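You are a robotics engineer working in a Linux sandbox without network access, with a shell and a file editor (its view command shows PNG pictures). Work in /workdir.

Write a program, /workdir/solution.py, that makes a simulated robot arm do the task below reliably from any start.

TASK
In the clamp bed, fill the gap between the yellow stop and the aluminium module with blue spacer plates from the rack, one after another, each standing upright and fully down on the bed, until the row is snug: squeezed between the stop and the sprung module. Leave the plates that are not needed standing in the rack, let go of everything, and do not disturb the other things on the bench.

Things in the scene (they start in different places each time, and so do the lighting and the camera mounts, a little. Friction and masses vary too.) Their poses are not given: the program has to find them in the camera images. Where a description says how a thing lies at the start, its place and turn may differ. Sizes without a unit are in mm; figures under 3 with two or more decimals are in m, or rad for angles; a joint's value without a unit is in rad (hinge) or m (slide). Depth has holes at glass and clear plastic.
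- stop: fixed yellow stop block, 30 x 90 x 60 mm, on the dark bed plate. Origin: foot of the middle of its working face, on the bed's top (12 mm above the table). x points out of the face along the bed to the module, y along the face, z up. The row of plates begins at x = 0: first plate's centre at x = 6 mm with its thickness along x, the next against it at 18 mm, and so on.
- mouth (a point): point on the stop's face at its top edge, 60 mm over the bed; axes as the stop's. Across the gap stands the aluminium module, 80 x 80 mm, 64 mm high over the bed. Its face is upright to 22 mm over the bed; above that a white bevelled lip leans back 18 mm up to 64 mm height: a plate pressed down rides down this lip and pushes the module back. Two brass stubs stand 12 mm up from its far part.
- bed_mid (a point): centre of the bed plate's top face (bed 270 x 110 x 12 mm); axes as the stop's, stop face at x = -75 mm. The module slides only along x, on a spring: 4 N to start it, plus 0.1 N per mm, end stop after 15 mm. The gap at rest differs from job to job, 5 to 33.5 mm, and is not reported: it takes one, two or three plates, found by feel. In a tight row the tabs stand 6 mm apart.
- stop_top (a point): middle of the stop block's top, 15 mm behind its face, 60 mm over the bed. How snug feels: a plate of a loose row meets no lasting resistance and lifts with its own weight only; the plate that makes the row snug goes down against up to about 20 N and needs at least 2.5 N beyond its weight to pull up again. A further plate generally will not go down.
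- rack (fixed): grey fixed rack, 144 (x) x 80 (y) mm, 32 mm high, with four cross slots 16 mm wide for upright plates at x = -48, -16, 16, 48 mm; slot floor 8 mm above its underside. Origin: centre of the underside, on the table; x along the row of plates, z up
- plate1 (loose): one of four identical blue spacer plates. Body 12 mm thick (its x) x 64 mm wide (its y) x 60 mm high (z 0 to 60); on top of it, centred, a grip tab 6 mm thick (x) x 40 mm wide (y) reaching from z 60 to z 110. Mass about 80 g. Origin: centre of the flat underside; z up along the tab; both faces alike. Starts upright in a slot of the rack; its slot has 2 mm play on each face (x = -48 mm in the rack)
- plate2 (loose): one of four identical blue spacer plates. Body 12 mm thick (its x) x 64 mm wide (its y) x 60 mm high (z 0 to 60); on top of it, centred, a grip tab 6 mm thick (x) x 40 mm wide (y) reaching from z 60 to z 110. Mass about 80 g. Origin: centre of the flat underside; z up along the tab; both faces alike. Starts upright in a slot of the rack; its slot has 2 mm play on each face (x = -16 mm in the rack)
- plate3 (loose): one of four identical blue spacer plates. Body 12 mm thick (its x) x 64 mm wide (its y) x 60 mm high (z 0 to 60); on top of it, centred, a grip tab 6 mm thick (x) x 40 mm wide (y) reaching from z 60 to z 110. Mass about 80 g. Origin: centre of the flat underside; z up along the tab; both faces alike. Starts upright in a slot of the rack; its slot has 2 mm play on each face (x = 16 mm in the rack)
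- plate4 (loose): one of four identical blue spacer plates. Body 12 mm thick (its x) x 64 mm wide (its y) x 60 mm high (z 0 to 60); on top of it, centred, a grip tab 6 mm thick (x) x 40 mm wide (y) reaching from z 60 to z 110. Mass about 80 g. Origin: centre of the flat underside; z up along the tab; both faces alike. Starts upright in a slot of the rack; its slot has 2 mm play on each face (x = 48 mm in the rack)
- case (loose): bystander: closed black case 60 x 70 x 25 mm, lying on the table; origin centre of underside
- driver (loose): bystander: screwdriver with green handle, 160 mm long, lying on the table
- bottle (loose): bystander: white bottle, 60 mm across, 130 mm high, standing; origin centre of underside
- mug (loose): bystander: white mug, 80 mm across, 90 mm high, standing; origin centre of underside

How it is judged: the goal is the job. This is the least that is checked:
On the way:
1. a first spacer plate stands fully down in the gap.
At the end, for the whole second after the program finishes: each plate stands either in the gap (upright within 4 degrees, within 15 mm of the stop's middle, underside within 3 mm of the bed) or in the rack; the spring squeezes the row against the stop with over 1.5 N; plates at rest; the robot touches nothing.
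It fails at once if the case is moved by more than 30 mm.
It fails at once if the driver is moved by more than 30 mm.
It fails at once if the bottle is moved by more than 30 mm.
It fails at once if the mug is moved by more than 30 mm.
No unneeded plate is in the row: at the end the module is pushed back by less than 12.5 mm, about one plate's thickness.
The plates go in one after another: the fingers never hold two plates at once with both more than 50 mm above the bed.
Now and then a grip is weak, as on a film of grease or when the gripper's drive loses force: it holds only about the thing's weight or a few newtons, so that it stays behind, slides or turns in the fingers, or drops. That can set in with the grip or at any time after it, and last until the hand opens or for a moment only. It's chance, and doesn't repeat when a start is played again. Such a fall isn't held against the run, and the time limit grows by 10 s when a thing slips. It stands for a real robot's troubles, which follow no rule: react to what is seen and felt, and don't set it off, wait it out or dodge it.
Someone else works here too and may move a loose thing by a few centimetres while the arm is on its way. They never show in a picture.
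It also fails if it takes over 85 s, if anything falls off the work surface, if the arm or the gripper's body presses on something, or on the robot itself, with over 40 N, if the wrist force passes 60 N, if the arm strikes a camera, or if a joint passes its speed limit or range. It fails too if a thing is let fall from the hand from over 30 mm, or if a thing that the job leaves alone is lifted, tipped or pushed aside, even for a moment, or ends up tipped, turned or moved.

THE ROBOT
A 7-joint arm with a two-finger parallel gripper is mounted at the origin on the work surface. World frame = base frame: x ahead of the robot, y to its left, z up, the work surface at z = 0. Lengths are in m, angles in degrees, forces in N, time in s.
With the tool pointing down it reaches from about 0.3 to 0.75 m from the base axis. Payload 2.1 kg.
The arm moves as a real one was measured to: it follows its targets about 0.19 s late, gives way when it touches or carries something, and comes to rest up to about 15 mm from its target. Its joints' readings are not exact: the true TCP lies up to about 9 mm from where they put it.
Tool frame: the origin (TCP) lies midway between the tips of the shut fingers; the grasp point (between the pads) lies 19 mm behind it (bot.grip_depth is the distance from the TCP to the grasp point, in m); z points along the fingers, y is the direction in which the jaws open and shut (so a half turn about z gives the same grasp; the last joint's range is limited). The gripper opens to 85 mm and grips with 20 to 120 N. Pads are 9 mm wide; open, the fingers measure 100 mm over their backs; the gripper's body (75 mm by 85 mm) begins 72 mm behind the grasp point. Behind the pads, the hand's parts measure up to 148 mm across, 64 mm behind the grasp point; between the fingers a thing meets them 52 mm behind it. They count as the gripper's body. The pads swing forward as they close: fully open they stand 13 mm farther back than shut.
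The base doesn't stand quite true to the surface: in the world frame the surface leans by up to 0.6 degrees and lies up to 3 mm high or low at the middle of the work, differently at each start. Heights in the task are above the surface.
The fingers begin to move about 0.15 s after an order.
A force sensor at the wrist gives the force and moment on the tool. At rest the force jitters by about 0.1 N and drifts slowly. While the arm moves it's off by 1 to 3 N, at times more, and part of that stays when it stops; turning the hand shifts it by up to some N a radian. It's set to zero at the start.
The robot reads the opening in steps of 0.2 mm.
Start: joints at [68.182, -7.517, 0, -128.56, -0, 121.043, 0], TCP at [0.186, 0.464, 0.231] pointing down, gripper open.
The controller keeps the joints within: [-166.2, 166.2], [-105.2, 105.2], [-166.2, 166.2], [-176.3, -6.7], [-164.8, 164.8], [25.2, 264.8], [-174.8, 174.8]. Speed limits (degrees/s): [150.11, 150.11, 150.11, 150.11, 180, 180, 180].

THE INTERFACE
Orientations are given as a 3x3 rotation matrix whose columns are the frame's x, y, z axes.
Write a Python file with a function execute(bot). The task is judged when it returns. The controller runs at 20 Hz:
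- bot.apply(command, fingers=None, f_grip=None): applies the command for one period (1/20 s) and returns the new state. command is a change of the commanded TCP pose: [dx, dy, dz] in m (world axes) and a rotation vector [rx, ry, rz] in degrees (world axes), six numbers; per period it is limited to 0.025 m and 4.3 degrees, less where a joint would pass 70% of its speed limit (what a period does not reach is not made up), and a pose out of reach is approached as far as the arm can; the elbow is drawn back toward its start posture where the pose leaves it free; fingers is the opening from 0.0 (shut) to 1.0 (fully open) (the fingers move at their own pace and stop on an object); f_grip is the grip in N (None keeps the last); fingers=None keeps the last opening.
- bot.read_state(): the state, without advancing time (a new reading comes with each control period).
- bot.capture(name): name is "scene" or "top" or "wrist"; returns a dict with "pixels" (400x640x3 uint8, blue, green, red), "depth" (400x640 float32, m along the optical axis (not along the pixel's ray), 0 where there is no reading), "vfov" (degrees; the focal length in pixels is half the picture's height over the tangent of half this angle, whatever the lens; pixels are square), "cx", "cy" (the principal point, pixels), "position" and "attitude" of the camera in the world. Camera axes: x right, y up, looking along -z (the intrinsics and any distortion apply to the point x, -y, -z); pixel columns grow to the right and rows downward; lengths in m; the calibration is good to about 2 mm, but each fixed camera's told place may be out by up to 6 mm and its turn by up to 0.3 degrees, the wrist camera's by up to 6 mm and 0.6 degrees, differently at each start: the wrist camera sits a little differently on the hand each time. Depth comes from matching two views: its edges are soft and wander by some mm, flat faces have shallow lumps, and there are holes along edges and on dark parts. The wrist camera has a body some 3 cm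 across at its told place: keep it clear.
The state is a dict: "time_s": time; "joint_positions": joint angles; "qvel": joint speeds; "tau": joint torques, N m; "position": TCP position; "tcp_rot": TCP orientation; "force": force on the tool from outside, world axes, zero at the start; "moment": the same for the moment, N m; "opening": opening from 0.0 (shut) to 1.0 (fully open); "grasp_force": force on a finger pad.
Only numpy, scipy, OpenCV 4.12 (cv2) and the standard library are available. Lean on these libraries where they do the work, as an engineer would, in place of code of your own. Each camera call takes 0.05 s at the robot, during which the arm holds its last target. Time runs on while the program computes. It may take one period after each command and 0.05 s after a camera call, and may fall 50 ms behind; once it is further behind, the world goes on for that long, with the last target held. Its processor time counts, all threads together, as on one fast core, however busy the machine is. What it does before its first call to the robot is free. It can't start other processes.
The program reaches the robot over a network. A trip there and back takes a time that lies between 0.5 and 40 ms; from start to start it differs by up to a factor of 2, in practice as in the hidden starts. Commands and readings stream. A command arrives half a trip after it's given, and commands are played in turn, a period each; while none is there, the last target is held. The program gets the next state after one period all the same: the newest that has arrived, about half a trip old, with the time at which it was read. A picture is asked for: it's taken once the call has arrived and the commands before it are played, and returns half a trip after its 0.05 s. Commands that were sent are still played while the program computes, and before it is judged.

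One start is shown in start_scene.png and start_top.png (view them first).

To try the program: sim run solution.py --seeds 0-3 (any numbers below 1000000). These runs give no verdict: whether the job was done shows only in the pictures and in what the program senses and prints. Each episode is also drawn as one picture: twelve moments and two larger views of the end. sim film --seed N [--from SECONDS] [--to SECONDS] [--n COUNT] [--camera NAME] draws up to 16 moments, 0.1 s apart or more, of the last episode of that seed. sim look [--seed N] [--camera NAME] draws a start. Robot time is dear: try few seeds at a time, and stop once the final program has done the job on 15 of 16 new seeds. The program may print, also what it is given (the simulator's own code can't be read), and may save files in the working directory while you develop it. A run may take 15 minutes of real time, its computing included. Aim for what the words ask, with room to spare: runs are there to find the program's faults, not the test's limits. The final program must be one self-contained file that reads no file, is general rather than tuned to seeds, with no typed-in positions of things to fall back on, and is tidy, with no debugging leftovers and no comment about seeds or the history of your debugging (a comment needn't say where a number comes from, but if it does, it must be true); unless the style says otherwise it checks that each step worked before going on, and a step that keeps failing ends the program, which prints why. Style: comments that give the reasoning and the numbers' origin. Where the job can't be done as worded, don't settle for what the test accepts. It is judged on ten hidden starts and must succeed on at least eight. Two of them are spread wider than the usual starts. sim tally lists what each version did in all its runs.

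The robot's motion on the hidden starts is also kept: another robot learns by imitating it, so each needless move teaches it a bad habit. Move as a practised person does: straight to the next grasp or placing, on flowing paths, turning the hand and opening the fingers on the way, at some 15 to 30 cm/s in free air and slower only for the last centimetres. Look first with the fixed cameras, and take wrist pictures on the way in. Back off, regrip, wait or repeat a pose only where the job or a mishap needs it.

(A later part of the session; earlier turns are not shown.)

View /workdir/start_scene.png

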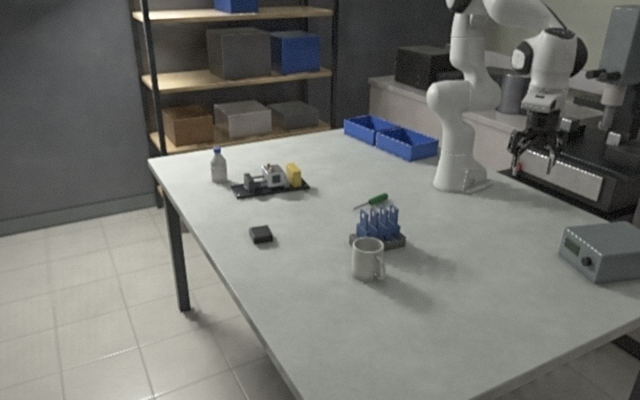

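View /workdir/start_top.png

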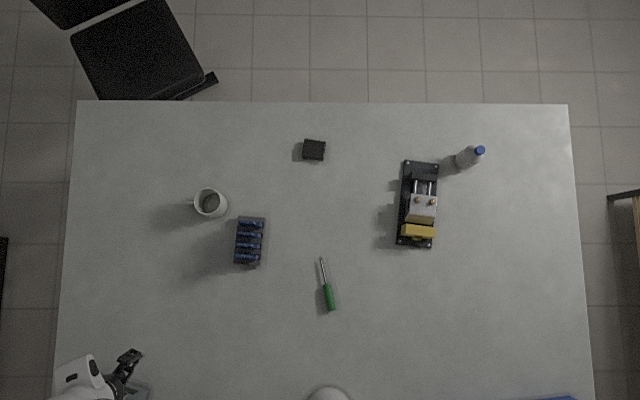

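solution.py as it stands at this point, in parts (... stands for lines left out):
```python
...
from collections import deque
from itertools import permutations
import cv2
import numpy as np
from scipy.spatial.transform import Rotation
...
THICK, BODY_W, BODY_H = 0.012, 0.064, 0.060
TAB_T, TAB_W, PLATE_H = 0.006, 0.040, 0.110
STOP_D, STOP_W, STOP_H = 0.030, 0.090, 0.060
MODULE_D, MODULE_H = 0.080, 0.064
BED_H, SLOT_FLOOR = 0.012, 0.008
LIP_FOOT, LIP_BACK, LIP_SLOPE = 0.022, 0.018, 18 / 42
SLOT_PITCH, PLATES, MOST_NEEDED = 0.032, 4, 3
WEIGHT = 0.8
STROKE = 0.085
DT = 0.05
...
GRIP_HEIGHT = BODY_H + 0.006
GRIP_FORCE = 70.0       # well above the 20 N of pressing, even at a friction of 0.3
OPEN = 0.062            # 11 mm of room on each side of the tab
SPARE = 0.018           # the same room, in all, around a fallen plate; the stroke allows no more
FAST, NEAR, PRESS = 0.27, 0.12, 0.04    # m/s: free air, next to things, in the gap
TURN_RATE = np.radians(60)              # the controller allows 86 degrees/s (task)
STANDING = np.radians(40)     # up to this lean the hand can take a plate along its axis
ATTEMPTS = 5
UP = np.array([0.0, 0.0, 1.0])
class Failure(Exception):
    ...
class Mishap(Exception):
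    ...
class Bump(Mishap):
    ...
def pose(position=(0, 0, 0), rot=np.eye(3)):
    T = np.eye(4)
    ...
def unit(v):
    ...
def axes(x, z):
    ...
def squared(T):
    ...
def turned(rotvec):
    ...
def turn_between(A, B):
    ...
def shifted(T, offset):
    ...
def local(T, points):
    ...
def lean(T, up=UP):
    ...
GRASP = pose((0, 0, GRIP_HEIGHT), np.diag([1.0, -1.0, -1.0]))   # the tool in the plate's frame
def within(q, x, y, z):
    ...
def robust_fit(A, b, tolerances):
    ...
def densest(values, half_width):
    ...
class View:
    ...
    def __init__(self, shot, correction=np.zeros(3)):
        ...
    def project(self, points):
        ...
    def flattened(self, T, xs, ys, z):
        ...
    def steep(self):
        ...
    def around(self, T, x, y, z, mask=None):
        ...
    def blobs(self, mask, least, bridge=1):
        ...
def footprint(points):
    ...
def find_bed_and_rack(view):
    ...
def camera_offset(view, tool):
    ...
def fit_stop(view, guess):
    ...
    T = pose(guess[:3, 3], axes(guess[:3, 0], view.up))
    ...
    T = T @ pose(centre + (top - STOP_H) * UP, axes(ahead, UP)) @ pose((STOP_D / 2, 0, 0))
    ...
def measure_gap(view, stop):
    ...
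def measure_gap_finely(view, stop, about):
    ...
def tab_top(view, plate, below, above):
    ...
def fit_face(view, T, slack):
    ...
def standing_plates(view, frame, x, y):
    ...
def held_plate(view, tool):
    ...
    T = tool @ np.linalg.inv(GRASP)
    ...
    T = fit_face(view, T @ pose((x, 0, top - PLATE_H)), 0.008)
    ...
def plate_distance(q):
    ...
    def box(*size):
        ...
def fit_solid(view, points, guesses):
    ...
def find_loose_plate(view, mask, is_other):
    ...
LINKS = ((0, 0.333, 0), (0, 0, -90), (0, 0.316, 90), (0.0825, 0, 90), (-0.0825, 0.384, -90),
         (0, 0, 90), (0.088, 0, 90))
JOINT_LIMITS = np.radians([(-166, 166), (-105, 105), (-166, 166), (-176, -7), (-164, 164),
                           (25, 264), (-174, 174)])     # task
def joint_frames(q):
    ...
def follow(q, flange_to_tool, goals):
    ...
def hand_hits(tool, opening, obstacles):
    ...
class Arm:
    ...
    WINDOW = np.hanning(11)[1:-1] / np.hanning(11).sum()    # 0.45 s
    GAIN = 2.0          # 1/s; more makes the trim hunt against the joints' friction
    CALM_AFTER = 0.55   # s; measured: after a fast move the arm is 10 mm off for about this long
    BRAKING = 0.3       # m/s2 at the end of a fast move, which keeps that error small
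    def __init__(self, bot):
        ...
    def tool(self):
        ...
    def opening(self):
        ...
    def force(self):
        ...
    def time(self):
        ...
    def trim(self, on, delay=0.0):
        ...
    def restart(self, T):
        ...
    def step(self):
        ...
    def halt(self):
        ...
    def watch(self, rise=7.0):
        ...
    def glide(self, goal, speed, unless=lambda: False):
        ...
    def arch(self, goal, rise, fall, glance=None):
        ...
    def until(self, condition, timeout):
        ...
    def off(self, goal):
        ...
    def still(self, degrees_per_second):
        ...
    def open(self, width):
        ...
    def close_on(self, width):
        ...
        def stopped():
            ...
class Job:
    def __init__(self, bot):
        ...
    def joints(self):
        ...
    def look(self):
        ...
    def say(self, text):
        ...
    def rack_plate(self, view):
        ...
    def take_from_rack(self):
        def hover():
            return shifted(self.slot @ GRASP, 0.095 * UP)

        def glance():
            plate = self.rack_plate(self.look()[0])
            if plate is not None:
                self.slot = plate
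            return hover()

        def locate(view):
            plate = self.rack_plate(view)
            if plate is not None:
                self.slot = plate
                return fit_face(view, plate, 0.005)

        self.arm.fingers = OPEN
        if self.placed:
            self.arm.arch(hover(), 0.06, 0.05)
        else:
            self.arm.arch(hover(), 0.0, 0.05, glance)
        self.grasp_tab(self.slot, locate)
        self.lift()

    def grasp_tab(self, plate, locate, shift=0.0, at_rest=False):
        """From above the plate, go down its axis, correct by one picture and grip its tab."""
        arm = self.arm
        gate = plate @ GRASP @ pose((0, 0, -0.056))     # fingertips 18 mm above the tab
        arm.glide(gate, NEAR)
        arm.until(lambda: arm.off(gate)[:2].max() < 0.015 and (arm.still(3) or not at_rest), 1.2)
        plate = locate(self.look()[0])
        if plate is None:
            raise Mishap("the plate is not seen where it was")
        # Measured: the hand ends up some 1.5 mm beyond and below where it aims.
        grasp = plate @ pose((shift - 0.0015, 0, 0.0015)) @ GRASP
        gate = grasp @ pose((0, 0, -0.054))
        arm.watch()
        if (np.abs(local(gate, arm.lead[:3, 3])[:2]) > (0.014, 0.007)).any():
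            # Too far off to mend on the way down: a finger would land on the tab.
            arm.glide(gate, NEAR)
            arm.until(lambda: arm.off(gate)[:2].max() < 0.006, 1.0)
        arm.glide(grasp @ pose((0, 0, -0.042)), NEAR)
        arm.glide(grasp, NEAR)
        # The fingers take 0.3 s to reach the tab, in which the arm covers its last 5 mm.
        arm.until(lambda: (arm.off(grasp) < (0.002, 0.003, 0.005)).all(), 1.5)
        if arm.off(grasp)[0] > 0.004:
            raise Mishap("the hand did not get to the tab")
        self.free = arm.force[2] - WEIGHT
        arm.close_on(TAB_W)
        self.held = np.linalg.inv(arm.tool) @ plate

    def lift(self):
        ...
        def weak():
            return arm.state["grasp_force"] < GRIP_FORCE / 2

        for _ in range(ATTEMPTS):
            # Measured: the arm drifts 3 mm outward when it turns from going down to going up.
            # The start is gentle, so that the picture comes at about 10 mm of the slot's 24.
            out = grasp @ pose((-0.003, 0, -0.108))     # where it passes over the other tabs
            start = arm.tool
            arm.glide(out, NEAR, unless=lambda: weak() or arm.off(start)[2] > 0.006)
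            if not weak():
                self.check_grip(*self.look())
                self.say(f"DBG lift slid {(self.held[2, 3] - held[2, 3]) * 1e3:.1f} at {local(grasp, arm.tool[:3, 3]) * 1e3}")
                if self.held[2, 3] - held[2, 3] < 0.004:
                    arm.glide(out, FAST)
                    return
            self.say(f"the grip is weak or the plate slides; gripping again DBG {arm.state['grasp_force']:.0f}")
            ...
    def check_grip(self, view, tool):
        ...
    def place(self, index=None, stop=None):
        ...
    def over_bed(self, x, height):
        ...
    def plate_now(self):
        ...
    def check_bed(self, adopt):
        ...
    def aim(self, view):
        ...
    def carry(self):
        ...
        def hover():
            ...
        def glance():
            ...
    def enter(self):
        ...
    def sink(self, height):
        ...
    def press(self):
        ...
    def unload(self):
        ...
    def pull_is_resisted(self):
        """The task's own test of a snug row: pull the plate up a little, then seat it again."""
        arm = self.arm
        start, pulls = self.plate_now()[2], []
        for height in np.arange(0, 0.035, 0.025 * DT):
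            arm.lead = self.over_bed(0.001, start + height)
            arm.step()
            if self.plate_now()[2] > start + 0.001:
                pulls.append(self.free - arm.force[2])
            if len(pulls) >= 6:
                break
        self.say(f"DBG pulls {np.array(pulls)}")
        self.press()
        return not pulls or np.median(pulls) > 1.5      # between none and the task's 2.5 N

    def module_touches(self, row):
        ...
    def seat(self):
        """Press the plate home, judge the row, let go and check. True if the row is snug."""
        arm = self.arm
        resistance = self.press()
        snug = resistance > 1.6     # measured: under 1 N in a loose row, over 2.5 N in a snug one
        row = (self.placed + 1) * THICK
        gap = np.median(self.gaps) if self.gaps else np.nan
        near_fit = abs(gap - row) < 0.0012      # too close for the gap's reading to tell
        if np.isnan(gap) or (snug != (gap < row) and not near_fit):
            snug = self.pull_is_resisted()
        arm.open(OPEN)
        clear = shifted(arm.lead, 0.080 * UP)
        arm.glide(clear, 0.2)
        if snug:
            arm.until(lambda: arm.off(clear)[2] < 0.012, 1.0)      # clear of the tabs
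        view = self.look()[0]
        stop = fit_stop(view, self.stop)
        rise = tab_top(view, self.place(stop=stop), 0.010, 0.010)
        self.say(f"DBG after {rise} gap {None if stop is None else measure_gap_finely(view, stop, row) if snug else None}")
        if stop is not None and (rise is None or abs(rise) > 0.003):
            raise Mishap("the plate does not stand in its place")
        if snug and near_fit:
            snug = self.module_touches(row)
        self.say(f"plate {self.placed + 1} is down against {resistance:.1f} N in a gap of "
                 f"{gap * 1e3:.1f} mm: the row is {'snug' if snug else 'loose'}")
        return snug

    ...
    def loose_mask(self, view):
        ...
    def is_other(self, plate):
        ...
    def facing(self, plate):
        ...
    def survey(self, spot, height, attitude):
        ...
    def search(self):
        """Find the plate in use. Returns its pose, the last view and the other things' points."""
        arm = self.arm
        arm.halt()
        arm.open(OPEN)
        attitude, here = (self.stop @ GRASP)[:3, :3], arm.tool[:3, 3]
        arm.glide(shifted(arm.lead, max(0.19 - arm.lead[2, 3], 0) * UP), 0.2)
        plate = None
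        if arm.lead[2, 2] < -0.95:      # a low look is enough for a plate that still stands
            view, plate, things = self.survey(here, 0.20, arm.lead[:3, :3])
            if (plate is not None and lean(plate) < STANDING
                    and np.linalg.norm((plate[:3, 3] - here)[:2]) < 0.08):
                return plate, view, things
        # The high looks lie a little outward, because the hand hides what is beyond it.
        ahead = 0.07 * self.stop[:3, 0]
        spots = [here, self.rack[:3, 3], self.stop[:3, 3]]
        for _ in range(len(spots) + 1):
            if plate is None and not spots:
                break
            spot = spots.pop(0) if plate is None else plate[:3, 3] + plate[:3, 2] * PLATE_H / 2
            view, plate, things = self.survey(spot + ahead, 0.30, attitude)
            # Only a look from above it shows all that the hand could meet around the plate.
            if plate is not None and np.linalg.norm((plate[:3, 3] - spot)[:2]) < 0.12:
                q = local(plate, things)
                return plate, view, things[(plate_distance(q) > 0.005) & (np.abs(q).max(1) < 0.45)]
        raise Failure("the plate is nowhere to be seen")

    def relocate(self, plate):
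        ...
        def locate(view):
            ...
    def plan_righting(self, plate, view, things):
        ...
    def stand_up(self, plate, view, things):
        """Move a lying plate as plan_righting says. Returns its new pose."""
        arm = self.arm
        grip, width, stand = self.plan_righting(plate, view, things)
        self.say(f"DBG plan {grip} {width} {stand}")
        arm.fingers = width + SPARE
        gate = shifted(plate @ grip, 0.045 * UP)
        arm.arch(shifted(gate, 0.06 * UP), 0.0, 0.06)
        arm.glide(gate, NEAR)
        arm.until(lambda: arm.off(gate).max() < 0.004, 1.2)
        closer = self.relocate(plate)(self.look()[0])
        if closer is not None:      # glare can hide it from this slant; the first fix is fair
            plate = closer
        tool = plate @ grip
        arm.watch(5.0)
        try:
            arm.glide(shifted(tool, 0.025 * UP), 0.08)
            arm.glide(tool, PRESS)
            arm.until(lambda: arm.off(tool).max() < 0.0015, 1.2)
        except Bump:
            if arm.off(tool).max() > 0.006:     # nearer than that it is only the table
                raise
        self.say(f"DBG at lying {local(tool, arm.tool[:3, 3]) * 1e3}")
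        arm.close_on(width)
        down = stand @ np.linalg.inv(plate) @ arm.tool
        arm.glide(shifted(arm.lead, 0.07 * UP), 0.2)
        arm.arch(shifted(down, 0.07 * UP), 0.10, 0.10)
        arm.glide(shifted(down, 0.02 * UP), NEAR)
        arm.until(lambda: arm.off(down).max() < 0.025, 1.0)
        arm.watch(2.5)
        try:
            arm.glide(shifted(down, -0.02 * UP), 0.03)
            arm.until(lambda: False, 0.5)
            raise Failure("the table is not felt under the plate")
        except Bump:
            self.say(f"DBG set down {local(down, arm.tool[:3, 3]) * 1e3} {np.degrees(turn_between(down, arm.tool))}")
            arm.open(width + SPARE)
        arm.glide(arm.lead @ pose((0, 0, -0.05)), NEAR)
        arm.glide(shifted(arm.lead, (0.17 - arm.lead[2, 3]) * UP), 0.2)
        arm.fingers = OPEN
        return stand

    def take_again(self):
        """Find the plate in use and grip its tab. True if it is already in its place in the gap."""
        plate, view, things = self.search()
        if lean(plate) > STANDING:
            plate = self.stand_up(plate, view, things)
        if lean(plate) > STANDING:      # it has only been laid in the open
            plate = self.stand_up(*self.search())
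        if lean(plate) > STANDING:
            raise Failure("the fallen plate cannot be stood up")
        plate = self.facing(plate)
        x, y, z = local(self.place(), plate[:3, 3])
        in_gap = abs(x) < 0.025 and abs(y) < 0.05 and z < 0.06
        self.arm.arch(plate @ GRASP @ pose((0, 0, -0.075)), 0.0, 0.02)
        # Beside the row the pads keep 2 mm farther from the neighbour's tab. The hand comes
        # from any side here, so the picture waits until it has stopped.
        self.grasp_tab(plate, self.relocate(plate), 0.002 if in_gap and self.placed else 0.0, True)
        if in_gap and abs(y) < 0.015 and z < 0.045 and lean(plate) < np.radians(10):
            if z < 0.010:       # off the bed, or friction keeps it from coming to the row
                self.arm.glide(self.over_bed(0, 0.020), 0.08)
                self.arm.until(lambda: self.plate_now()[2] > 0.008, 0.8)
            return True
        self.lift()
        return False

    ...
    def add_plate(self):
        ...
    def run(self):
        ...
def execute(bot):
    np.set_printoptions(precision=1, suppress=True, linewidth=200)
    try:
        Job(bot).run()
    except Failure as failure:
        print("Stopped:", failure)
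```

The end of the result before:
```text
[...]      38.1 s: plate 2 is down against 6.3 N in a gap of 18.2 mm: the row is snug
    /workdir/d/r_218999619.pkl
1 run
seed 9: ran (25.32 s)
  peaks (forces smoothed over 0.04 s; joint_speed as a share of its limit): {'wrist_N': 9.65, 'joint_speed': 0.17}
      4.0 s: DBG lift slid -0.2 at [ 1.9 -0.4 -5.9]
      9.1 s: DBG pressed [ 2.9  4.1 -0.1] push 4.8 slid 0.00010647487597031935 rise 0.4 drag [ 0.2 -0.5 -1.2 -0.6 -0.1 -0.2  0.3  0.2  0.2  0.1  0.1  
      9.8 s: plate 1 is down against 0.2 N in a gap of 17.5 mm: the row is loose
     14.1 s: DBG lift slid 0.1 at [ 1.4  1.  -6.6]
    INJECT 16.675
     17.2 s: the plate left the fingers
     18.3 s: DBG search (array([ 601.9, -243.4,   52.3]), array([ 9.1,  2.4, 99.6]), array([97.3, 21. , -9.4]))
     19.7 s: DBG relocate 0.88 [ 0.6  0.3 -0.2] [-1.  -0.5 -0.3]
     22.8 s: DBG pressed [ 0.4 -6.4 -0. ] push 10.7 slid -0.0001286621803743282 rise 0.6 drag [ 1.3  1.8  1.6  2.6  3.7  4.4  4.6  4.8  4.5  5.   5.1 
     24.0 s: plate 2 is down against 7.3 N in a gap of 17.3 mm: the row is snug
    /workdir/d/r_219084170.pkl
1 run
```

```bash
cd /workdir; python3 - <<'E'
s=open('solution.py').read()
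def rep(a,b):
    global s
    assert s.count(a)==1,a
    s=s.replace(a,b)
rep('''        self.free = arm.force[2] - WEIGHT
''','')
rep('''        plate = locate(self.look()[0])
        if plate is None:
            raise Mishap("the plate is not seen where''','''        self.free = arm.force[2] - WEIGHT
        plate = locate(self.look()[0])
        if plate is None:
            raise Mishap("the plate is not seen where''')
rep('''        self.press()
        return not pulls or np.median(pulls) > 1.5      # between none and the task's 2.5 N
''','''        # Friction turns round with the motion and the sensor's offset does not, so the mean of
        # the way up and the way down is friction alone: none if loose, 2.5 N or more if snug.
        down = self.press()
        return not pulls or (np.median(pulls) + down) / 2 > 1.5
''')
rep('''        rise = tab_top(view, self.place(stop=stop), 0.010, 0.010)
''','''        # A loose plate may stand a few mm off the row: the next one closes that up.
        rises = [tab_top(view, self.place(stop=stop) @ pose((x, 0, 0)), 0.01, 0.01) for x in (0, 0.004)]
''')
rep("if stop is not None and (rise is None or abs(rise) > 0.003):","if stop is not None and not any(r is not None and abs(r) < 0.003 for r in rises):")
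rep('''        arm.halt()
        arm.open(OPEN)
''','''        arm.halt()
        if not arm.fingers:
            arm.open(np.clip(arm.opening + SPARE, OPEN, STROKE))
''')
rep('''        plate = None
        if arm.lead[2, 2]''','''        plate = None
        if arm.lead[2, 2]''')
rep('''        plate = self.facing(plate)
''','''        plate = self.facing(plate)
        self.arm.fingers = OPEN
''')
rep('''        arm.fingers = OPEN
        return stand''','''        return stand''')
rep('''f"the grip is weak or the plate slides; gripping again DBG {arm.state['grasp_force']:.0f}"''','"the grip is weak or the plate slides; gripping again"')
open('v_dbg.py','w').write(s)
s=''.join(l for l in s.splitlines(True) if 'DBG' not in l)
rep("    np.set_printoptions(precision=1, suppress=True, linewidth=200)\n","")
open('solution.py','w').write(s)
E
sed -n '/^class Job/,$p' solution.py; python3 -m pyflakes solution.py; awk 'length>105' solution.py | wc -l
```

```text
class Job:
    def __init__(self, bot):
        self.bot, self.arm = bot, Arm(bot)
        shot, tool = bot.capture("wrist"), self.arm.tool
        self.mount = np.linalg.inv(tool) @ pose(shot["position"], shot["attitude"])
        self.offset = camera_offset(View(shot), tool)
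        self.flange_to_tool = np.linalg.inv(joint_frames(self.joints)[-1]) @ tool
        for _ in range(ATTEMPTS):
            found = find_bed_and_rack(View(bot.capture("top")))
            if found:
                break
        else:
            raise Failure("the top camera does not show the stop and the rack")
        self.stop, self.rack = found
        self.slot = self.rack @ pose((-1.5 * SLOT_PITCH, 0, SLOT_FLOOR))    # of the plate in use
        self.held = np.linalg.inv(GRASP)    # the plate in the tool's frame
        self.free = 0.0                     # the vertical force with the plate touching nothing
        self.entry = 0.005                  # how far past its place a plate enters the mouth
        self.placed = 0
        self.gaps = []                      # readings of the gap at rest

    @property
    def joints(self):
        return np.radians(self.arm.state["joint_positions"])

    def look(self):
        """A wrist picture, and the tool's pose at the moment it was taken."""
        shot = self.bot.capture("wrist")
        tool = pose(shot["position"], shot["attitude"]) @ np.linalg.inv(self.mount)
        return View(shot, -tool[:3, :3] @ self.offset), tool

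    def say(self, text):
        print(f"{self.arm.time:5.1f} s: {text}")

    # ---- taking a plate

    def rack_plate(self, view):
        """The rack's plate nearest the camera, whose face no other plate hides, or None."""
        # The plates stand within 48 mm of the middle; the rest is room for the top camera's error.
        plates = standing_plates(view, self.rack, (-0.085, 0.085), (-0.07, 0.07))
        return plates[0] if plates else None

    def take_from_rack(self):
        def hover():
            return shifted(self.slot @ GRASP, 0.095 * UP)

        def glance():
            plate = self.rack_plate(self.look()[0])
            if plate is not None:
                self.slot = plate
            return hover()

        def locate(view):
            plate = self.rack_plate(view)
            if plate is not None:
                self.slot = plate
                return fit_face(view, plate, 0.005)

        self.arm.fingers = OPEN
        if self.placed:
            self.arm.arch(hover(), 0.06, 0.05)
        else:
            self.arm.arch(hover(), 0.0, 0.05, glance)
        self.grasp_tab(self.slot, locate)
        self.lift()

    def grasp_tab(self, plate, locate, shift=0.0, at_rest=False):
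        """From above the plate, go down its axis, correct by one picture and grip its tab."""
        arm = self.arm
        gate = plate @ GRASP @ pose((0, 0, -0.056))     # fingertips 18 mm above the tab
        arm.glide(gate, NEAR)
        arm.until(lambda: arm.off(gate)[:2].max() < 0.015 and (arm.still(3) or not at_rest), 1.2)
        self.free = arm.force[2] - WEIGHT
        plate = locate(self.look()[0])
        if plate is None:
            raise Mishap("the plate is not seen where it was")
        # Measured: the hand ends up some 1.5 mm beyond and below where it aims.
        grasp = plate @ pose((shift - 0.0015, 0, 0.0015)) @ GRASP
        gate = grasp @ pose((0, 0, -0.054))
        arm.watch()
        if (np.abs(local(gate, arm.lead[:3, 3])[:2]) > (0.014, 0.007)).any():
            # Too far off to mend on the way down: a finger would land on the tab.
            arm.glide(gate, NEAR)
            arm.until(lambda: arm.off(gate)[:2].max() < 0.006, 1.0)
        arm.glide(grasp @ pose((0, 0, -0.042)), NEAR)
        arm.glide(grasp, NEAR)
        # The fingers take 0.3 s to reach the tab, in which the arm covers its last 5 mm.
        arm.until(lambda: (arm.off(grasp) < (0.002, 0.003, 0.005)).all(), 1.5)
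        if arm.off(grasp)[0] > 0.004:
            raise Mishap("the hand did not get to the tab")
        arm.close_on(TAB_W)
        self.held = np.linalg.inv(arm.tool) @ plate

    def lift(self):
        """Draw the plate out along its axis. If the grip fails while the plate is still in its
        slot, set it back and grip again."""
        arm = self.arm
        grasp, held = arm.lead, self.held

        def weak():
            return arm.state["grasp_force"] < GRIP_FORCE / 2

        for _ in range(ATTEMPTS):
            # Measured: the arm drifts 3 mm outward when it turns from going down to going up.
            # The start is gentle, so that the picture comes at about 10 mm of the slot's 24.
            out = grasp @ pose((-0.003, 0, -0.108))     # where it passes over the other tabs
            start = arm.tool
            arm.glide(out, NEAR, unless=lambda: weak() or arm.off(start)[2] > 0.006)
            if not weak():
                self.check_grip(*self.look())
                if self.held[2, 3] - held[2, 3] < 0.004:
                    arm.glide(out, FAST)
                    return
            self.say("the grip is weak or the plate slides; gripping again")
            arm.restart(grasp)
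            arm.watch(10.0)
            arm.step()
            arm.until(lambda: arm.off(grasp)[2] < 0.008 and arm.still(5), 1.0)
            arm.guard = None
            arm.open(OPEN)
            arm.close_on(TAB_W)
            self.held = held
        raise Failure("the fingers get no firm grip")

    def check_grip(self, view, tool):
        """Follow the plate if it slides or turns in the fingers. Its loss shows in the opening."""
        held = held_plate(view, tool)
        if held is not None:
            self.held = held

    # ---- putting it in the row

    def place(self, index=None, stop=None):
        """The pose of a plate of the row; by default of the one that comes next."""
        index = self.placed if index is None else index
        return (self.stop if stop is None else stop) @ pose(((index + 0.5) * THICK, 0, 0))

    def over_bed(self, x, height):
        """The tool's pose that puts the held plate x past its place, at a height over the bed."""
        return self.place() @ pose((x, 0, height)) @ np.linalg.inv(self.held)

    def plate_now(self):
        """Where the held plate's underside is, from its place."""
        return local(self.place(), (self.arm.tool @ self.held)[:3, 3])

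    def check_bed(self, adopt):
        """Look at the grip, the stop and the gap. False if the stop is not seen."""
        view, tool = self.look()
        self.check_grip(view, tool)
        stop = fit_stop(view, self.stop)
        if stop is None:
            return False
        gap = measure_gap(view, stop)
        if gap is not None:
            self.gaps.append(gap)
        if adopt:
            self.stop = stop
            self.aim(view)
        return True

    def aim(self, view):
        """Choose where the plate enters: midway between the row's end and the lip's top edge,
        and at most 5 mm from the row, which is all the room it needs."""
        slack = 0.0
        if self.placed:
            tab = view.around(self.place(self.placed - 1), (-0.005, 0.010), (-0.014, 0.014),
                              (PLATE_H - 0.0015, PLATE_H + 0.002))
            slack = max(np.median(tab[:, 0]), 0) if len(tab) > 20 else 0.0
        self.entry = slack + 0.005
        if self.gaps:
            play = np.median(self.gaps) + LIP_BACK - (self.placed + 1) * THICK
            self.entry = np.clip((slack + play) / 2, slack + 0.002, self.entry)

    def carry(self):
        """Bring the plate over the mouth."""
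        def hover():
            # The arm arrives up to 10 mm off (measured), so it aims well beyond the row's tabs.
            return self.over_bed(0.018, 0.120) if self.placed else self.over_bed(0.010, 0.115)

        def glance():
            # From here the plate does not yet hide the module. A picture at speed puts the stop
            # up to 8 mm off (measured), which only improves on the top camera.
            self.check_bed(adopt=not self.placed)
            return hover()

        self.arm.arch(hover(), 0.055, 0.06, glance)

    def enter(self):
        """Lower the plate through the mouth."""
        arm = self.arm
        for _ in range(ATTEMPTS):
            try:
                arm.watch()
                arm.glide(self.over_bed(self.entry + 0.002, 0.080), 0.08)
                if not any(self.check_bed(adopt=True) for _ in range(ATTEMPTS)):
                    raise Failure("the wrist camera does not show the stop")
                arm.glide(self.over_bed(self.entry, 0.071), 0.06)
                arm.until(lambda: -0.002 < self.plate_now()[0] - self.entry < 0.0035
                          and abs(self.plate_now()[1]) < 0.008, 1.5)
                free = deque([arm.force[2]], maxlen=7)
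                height = 0.071
                while self.plate_now()[2] > 0.052 and height > 0.02:
                    if self.plate_now()[2] > 0.063:
                        free.append(arm.force[2])
                    height = self.sink(height)
                arm.guard, self.free = None, np.median(free)
                return
            except Bump:
                self.say("the plate met something above the gap; lifting it to aim again")
                clear = max(self.plate_now()[2], 0.07) + 0.02
                arm.glide(self.over_bed(self.plate_now()[0], clear), NEAR)
                arm.glide(self.over_bed(self.entry + 0.006, clear), NEAR)
                arm.until(lambda: self.plate_now()[2] > clear - 0.006, 1.0)
                arm.trim(True)
        raise Failure("the plate does not find the mouth")

    def sink(self, height):
        """One period of the way down; returns the lead point's new height.

        Once below the shoulders the plate is laid against the row, with 1 mm of overlap that
        the arm's give turns into about 1 N. The overlap grows on the bed, because the arm
        drifts away from the row when it presses down (measured).
        """
        height -= DT * (0.06 if height > 0.035 else PRESS if height > 0.008 else 0.03)
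        x = np.interp(height, (-0.012, 0.0, 0.040, 0.056), (-0.003, -0.001, -0.001, self.entry))
        self.arm.lead = self.over_bed(x, height)
        self.arm.step()
        return height

    def press(self):
        """Press the plate onto the bed. Returns the largest lasting resistance on the way."""
        arm = self.arm
        arm.trim(False)
        drag = []
        # Snug plates took 5 to 7 N (measured). Before going on to the task's 20 N and beyond,
        # look: a plate that has slid down in the fingers is on the bed already.
        for limit in (11, 22, 28):
            height = local(self.place(), (arm.lead @ self.held)[:3, 3])[2]
            # The arm gives about 1 mm per N (measured), so the lead point has to go below the
            # bed, and farther still if the plate slides up in the fingers.
            while height > -0.075:
                height = self.sink(height)
                push = arm.force[2] - self.free
                if self.plate_now()[2] > 0.005:
                    drag.append(push)
                    if np.median(drag[-3:]) > limit:
                        break
                elif push > min(max(np.median(drag[-5:] or [0]), 0) + 4, 28):
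                    self.unload()
                    break
            # Only the tab's height tells the bed from a plate that has slid in the fingers.
            # With the fingertips on the shoulders, its top is 53 mm behind the TCP.
            view, tool = self.look()
            slid = tab_top(view, tool @ self.held, 0.045, self.held[2, 3] - PLATE_H + 0.058)
            self.held = self.held @ pose((0, 0, slid or 0))
            rise = local(self.place(stop=fit_stop(view, self.stop)), (tool @ self.held)[:3, 3])[2]
            if rise < 0.002:
                self.unload()
                return max((np.median(drag[i:i + 5]) for i in range(len(drag) - 4)), default=0.0)
            if slid is None:
                break
        self.unload()
        arm.open(OPEN)
        raise Mishap("the plate does not go fully down")

    def unload(self):
        """Take the load off, so that the hand does not spring forward when it opens."""
        self.arm.restart(self.over_bed(0, self.plate_now()[2]))

    def pull_is_resisted(self):
        """The task's own test of a snug row: pull the plate up a little, then seat it again."""
        arm = self.arm
        start, pulls = self.plate_now()[2], []
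        for height in np.arange(0, 0.035, 0.025 * DT):
            arm.lead = self.over_bed(0.001, start + height)
            arm.step()
            if self.plate_now()[2] > start + 0.001:
                pulls.append(self.free - arm.force[2])
            if len(pulls) >= 6:
                break
        # Friction turns round with the motion and the sensor's offset does not, so the mean of
        # the way up and the way down is friction alone: none if loose, 2.5 N or more if snug.
        down = self.press()
        return not pulls or (np.median(pulls) + down) / 2 > 1.5

    def module_touches(self, row):
        """A plate held half a degree askew jams in half a mm of play, and feels snug. Let go,
        it straightens, and the module's place shows whether any play is left."""
        self.arm.until(lambda: self.arm.still(1.5), 0.6)
        gaps = []
        for _ in range(3):
            view = self.look()[0]
            stop = fit_stop(view, self.stop)
            gap = None if stop is None else measure_gap_finely(view, stop, row)
            if gap is not None:
                gaps.append(gap)
        return not gaps or np.mean(gaps) < row + 0.0003

    def seat(self):
        """Press the plate home, judge the row, let go and check. True if the row is snug."""
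        arm = self.arm
        resistance = self.press()
        snug = resistance > 1.6     # measured: under 1 N in a loose row, over 2.5 N in a snug one
        row = (self.placed + 1) * THICK
        gap = np.median(self.gaps) if self.gaps else np.nan
        near_fit = abs(gap - row) < 0.0012      # too close for the gap's reading to tell
        if np.isnan(gap) or (snug != (gap < row) and not near_fit):
            snug = self.pull_is_resisted()
        arm.open(OPEN)
        clear = shifted(arm.lead, 0.080 * UP)
        arm.glide(clear, 0.2)
        if snug:
            arm.until(lambda: arm.off(clear)[2] < 0.012, 1.0)      # clear of the tabs
        view = self.look()[0]
        stop = fit_stop(view, self.stop)
        # A loose plate may stand a few mm off the row: the next one closes that up.
        rises = [tab_top(view, self.place(stop=stop) @ pose((x, 0, 0)), 0.01, 0.01) for x in (0, 0.004)]
        if stop is not None and not any(r is not None and abs(r) < 0.003 for r in rises):
            raise Mishap("the plate does not stand in its place")
        if snug and near_fit:
            snug = self.module_touches(row)
        self.say(f"plate {self.placed + 1} is down against {resistance:.1f} N in a gap of "
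                 f"{gap * 1e3:.1f} mm: the row is {'snug' if snug else 'loose'}")
        return snug

    # ---- after a mishap

    def loose_mask(self, view):
        """The pixels that may show the plate in use: blue, but not of the row or the rack."""
        row = within(local(self.stop, view.points), (-0.004, self.placed * THICK - 0.001),
                     (-0.05, 0.05), (0, PLATE_H + 0.004))
        waiting = (PLATES - 1 - self.placed) * SLOT_PITCH
        rack = within(local(self.slot, view.points), (SLOT_PITCH - 0.012, waiting + 0.02),
                      (-0.044, 0.044), (0, PLATE_H + 0.005))
        return (view.blueness > 0.25) & (view.height > 0.002) & ~(row | rack | view.steep())

    def is_other(self, plate):
        """Whether a pose is that of a plate waiting in the rack or standing in the row. From
        afar these are seen up to 15 mm off (measured), so parts of them escape the mask."""
        waiting = (PLATES - 1 - self.placed) * SLOT_PITCH
        in_rack = within(local(self.slot, plate[:3, 3]), (SLOT_PITCH / 2, waiting + SLOT_PITCH / 2),
                         (-0.03, 0.03), (-0.012, 0.012))
        in_row = within(local(self.stop, plate[:3, 3]), (-0.015, self.placed * THICK),
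                        (-0.03, 0.03), (-0.012, 0.012))
        return lean(plate) < np.radians(12) and (in_rack or (in_row and self.placed > 0))

    def facing(self, plate):
        """Both faces are alike: name them so that the hand turns least on its way to the bed."""
        return plate if plate[:3, 0] @ self.stop[:3, 0] > 0 else plate @ pose(rot=turned(np.pi * UP))

    def survey(self, spot, height, attitude):
        """Look down from a place. Returns the view, the plate in use or None, and the points
        of everything that stands on the table."""
        arm = self.arm
        spot = spot * (1, 1, 0)
        goal = pose(spot * min(1, 0.64 / np.linalg.norm(spot)) + height * UP, attitude)  # in reach
        arm.glide(goal, FAST)
        arm.until(lambda: arm.still(4) and arm.off(goal).max() < 0.02, 1.2)
        view, tool = self.look()
        # Depth at the hand's outline runs down to the table, so the outline is left out too.
        hand = (local(tool, view.points)[..., 2] < 0.004).astype(np.uint8)
        clear = cv2.dilate(hand, np.ones((9, 9), np.uint8)) == 0
        plate = find_loose_plate(view, clear & self.loose_mask(view), self.is_other)
        return view, plate, view.points[::2, ::2][(clear & (view.height > 0.005))[::2, ::2]]

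    def search(self):
        """Find the plate in use. Returns its pose, the last view and the other things' points."""
        arm = self.arm
        arm.halt()
        if not arm.fingers:
            arm.open(np.clip(arm.opening + SPARE, OPEN, STROKE))
        attitude, here = (self.stop @ GRASP)[:3, :3], arm.tool[:3, 3]
        arm.glide(shifted(arm.lead, max(0.19 - arm.lead[2, 3], 0) * UP), 0.2)
        plate = None
        if arm.lead[2, 2] < -0.95:      # a low look is enough for a plate that still stands
            view, plate, things = self.survey(here, 0.20, arm.lead[:3, :3])
            if (plate is not None and lean(plate) < STANDING
                    and np.linalg.norm((plate[:3, 3] - here)[:2]) < 0.08):
                return plate, view, things
        # The high looks lie a little outward, because the hand hides what is beyond it.
        ahead = 0.07 * self.stop[:3, 0]
        spots = [here, self.rack[:3, 3], self.stop[:3, 3]]
        for _ in range(len(spots) + 1):
            if plate is None and not spots:
                break
            spot = spots.pop(0) if plate is None else plate[:3, 3] + plate[:3, 2] * PLATE_H / 2
            view, plate, things = self.survey(spot + ahead, 0.30, attitude)
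            # Only a look from above it shows all that the hand could meet around the plate.
            if plate is not None and np.linalg.norm((plate[:3, 3] - spot)[:2]) < 0.12:
                q = local(plate, things)
                return plate, view, things[(plate_distance(q) > 0.005) & (np.abs(q).max(1) < 0.45)]
        raise Failure("the plate is nowhere to be seen")

    def relocate(self, plate):
        """A fresh close fit of a plate near a known pose, as a function of the view."""
        def locate(view):
            p = view.points[self.loose_mask(view)]
            p = p[plate_distance(local(plate, p)) < 0.018]
            if len(p) < 150:
                return None
            score, T = fit_solid(view, p, [plate @ pose((x, 0, 0)) for x in np.arange(-2, 3) * 0.006])
            if score < 0.5:
                return None
            # On a standing plate the face gives the better angles.
            face = fit_face(view, T, 0.005) if lean(T) < np.radians(30) else None
            return T if face is None else face
        return locate

    def plan_righting(self, plate, view, things):
        """Choose how to grip a lying plate and where to put it.

        The plate has to turn by 90 degrees. The hand shares that out: it comes in slanted from
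        the tab's end and sets down slanted the other way. Where there is no room for that, it
        comes straight down and first lays the plate in the open, its tab towards the robot.
        Returns the grip (the tool in the plate's frame), its width, and the plate's new pose.
        """
        flat = abs(plate[2, 0]) > abs(plate[2, 1])      # else it lies on a narrow side
        down = -np.sign(plate[2, 1 - flat]) * np.eye(3)[1 - flat]
        # Grip width, place along the plate, and how far the TCP goes past the plate's middle:
        # the pads' swing at that width (13 mm at full opening, task) and some depth of grip.
        holds = (((BODY_W, 0.045, 0.0075), (TAB_W, 0.085, 0.0035), (BODY_W, 0.018, 0.0075)) if flat
                 else ((THICK, 0.045, 0.0), (THICK, 0.020, -0.010), (TAB_T, 0.085, 0.0)))
        grips = []
        for rank, (width, along, past) in enumerate(holds):
            for slant in (45, 58, 70, 33, 90):
                z = np.sin(np.radians(slant)) * down - np.cos(np.radians(slant)) * UP
                for side in (1, -1):
                    grip = pose(along * UP + past * z, axes(side * (down + UP), z))
                    tool = plate @ grip
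                    if tool[2, 2] < -0.5 and hand_hits(tool, width + SPARE, things) <= 3:
                        cost = (rank + abs(slant - 45) / 30 + 5 * (slant == 90)
                                + 0.3 * np.linalg.norm(turn_between(self.arm.lead, tool)))
                        grips.append((cost, grip, width, slant < 90))

        # Free spots on the table, in the easy part of the arm's reach, nearest first.
        middle = (plate @ (0, 0, PLATE_H / 2, 1))[:2]
        offsets = np.stack(np.meshgrid(*[np.arange(-0.21, 0.22, 0.03)] * 2), -1).reshape(-1, 2)
        spots = [xy for xy in middle + offsets[np.argsort(np.linalg.norm(offsets, axis=1))]
                 if 0.42 < np.linalg.norm(xy) < 0.60
                 and (np.linalg.norm(things[:, :2] - xy, axis=1) < 0.085).sum() <= 3][:6]
        for _, grip, width, stands in sorted(grips, key=lambda g: g[0]):
            tool = plate @ grip
            q = follow(self.joints, self.flange_to_tool, [shifted(tool, 0.09 * UP), tool])
            for xy in spots if q is not None else ():
                spot = pose(np.r_[xy, view.table @ np.r_[xy, 1]], axes(np.r_[xy, 0], view.up))
                if stands:
                    goals = [spot @ pose(rot=turned(yaw * UP)) for yaw in np.radians(range(0, 360, 30))]
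                    goals.sort(key=lambda T: np.linalg.norm(turn_between(tool, T @ grip))
                               + np.linalg.norm(turn_between(T @ grip, self.facing(T) @ GRASP)))
                else:
                    lying = pose((0, 0, (THICK if flat else BODY_W) / 2), axes(-UP, -down).T)
                    goals = [spot @ pose(rot=turned(yaw * UP)) @ lying @ pose((0, 0, -PLATE_H / 2))
                             for yaw in np.radians((0, 45, -45, 180))]
                for goal in goals:
                    path = [shifted(goal @ grip, 0.08 * UP), goal @ grip]
                    if stands:
                        path.append(shifted(self.facing(goal) @ GRASP, 0.09 * UP))
                    if (hand_hits(goal @ grip, width + SPARE, things) <= 3
                            and follow(q, self.flange_to_tool, path) is not None):
                        return grip, width, goal
        raise Failure("the hand has no safe way to the fallen plate")

    def stand_up(self, plate, view, things):
        """Move a lying plate as plan_righting says. Returns its new pose."""
        arm = self.arm
        grip, width, stand = self.plan_righting(plate, view, things)
        arm.fingers = width + SPARE
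        gate = shifted(plate @ grip, 0.045 * UP)
        arm.arch(shifted(gate, 0.06 * UP), 0.0, 0.06)
        arm.glide(gate, NEAR)
        arm.until(lambda: arm.off(gate).max() < 0.004, 1.2)
        closer = self.relocate(plate)(self.look()[0])
        if closer is not None:      # glare can hide it from this slant; the first fix is fair
            plate = closer
        tool = plate @ grip
        arm.watch(5.0)
        try:
            arm.glide(shifted(tool, 0.025 * UP), 0.08)
            arm.glide(tool, PRESS)
            arm.until(lambda: arm.off(tool).max() < 0.0015, 1.2)
        except Bump:
            if arm.off(tool).max() > 0.006:     # nearer than that it is only the table
                raise
        arm.close_on(width)
        down = stand @ np.linalg.inv(plate) @ arm.tool
        arm.glide(shifted(arm.lead, 0.07 * UP), 0.2)
        arm.arch(shifted(down, 0.07 * UP), 0.10, 0.10)
        arm.glide(shifted(down, 0.02 * UP), NEAR)
        arm.until(lambda: arm.off(down).max() < 0.025, 1.0)
        arm.watch(2.5)
        try:
            arm.glide(shifted(down, -0.02 * UP), 0.03)
            arm.until(lambda: False, 0.5)
            raise Failure("the table is not felt under the plate")
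        except Bump:
            arm.open(width + SPARE)
        arm.glide(arm.lead @ pose((0, 0, -0.05)), NEAR)
        arm.glide(shifted(arm.lead, (0.17 - arm.lead[2, 3]) * UP), 0.2)
        return stand

    def take_again(self):
        """Find the plate in use and grip its tab. True if it is already in its place in the gap."""
        plate, view, things = self.search()
        if lean(plate) > STANDING:
            plate = self.stand_up(plate, view, things)
        if lean(plate) > STANDING:      # it has only been laid in the open
            plate = self.stand_up(*self.search())
        if lean(plate) > STANDING:
            raise Failure("the fallen plate cannot be stood up")
        plate = self.facing(plate)
        self.arm.fingers = OPEN
        x, y, z = local(self.place(), plate[:3, 3])
        in_gap = abs(x) < 0.025 and abs(y) < 0.05 and z < 0.06
        self.arm.arch(plate @ GRASP @ pose((0, 0, -0.075)), 0.0, 0.02)
        # Beside the row the pads keep 2 mm farther from the neighbour's tab. The hand comes
        # from any side here, so the picture waits until it has stopped.
        self.grasp_tab(plate, self.relocate(plate), 0.002 if in_gap and self.placed else 0.0, True)
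        if in_gap and abs(y) < 0.015 and z < 0.045 and lean(plate) < np.radians(10):
            if z < 0.010:       # off the bed, or friction keeps it from coming to the row
                self.arm.glide(self.over_bed(0, 0.020), 0.08)
                self.arm.until(lambda: self.plate_now()[2] > 0.008, 0.8)
            return True
        self.lift()
        return False

    # ---- the whole

    def add_plate(self):
        """Put one more plate in the row, whatever befalls it. True if that makes the row snug."""
        for attempt in range(ATTEMPTS):
            try:
                if not attempt:
                    self.take_from_rack()
                elif self.take_again():
                    return self.seat()
                self.carry()
                self.enter()
                return self.seat()
            except Mishap as mishap:
                self.say(mishap)
        raise Failure(f"plate {self.placed + 1} failed {ATTEMPTS} times")

    def run(self):
        while not self.add_plate():
            self.placed += 1
            self.slot = self.slot @ pose((SLOT_PITCH, 0, 0))
            if self.placed == MOST_NEEDED:
                raise Failure("the row feels loose with three plates, though none needs more")


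def execute(bot):
    try:
        Job(bot).run()
    except Failure as failure:
        print("Stopped:", failure)
2
```

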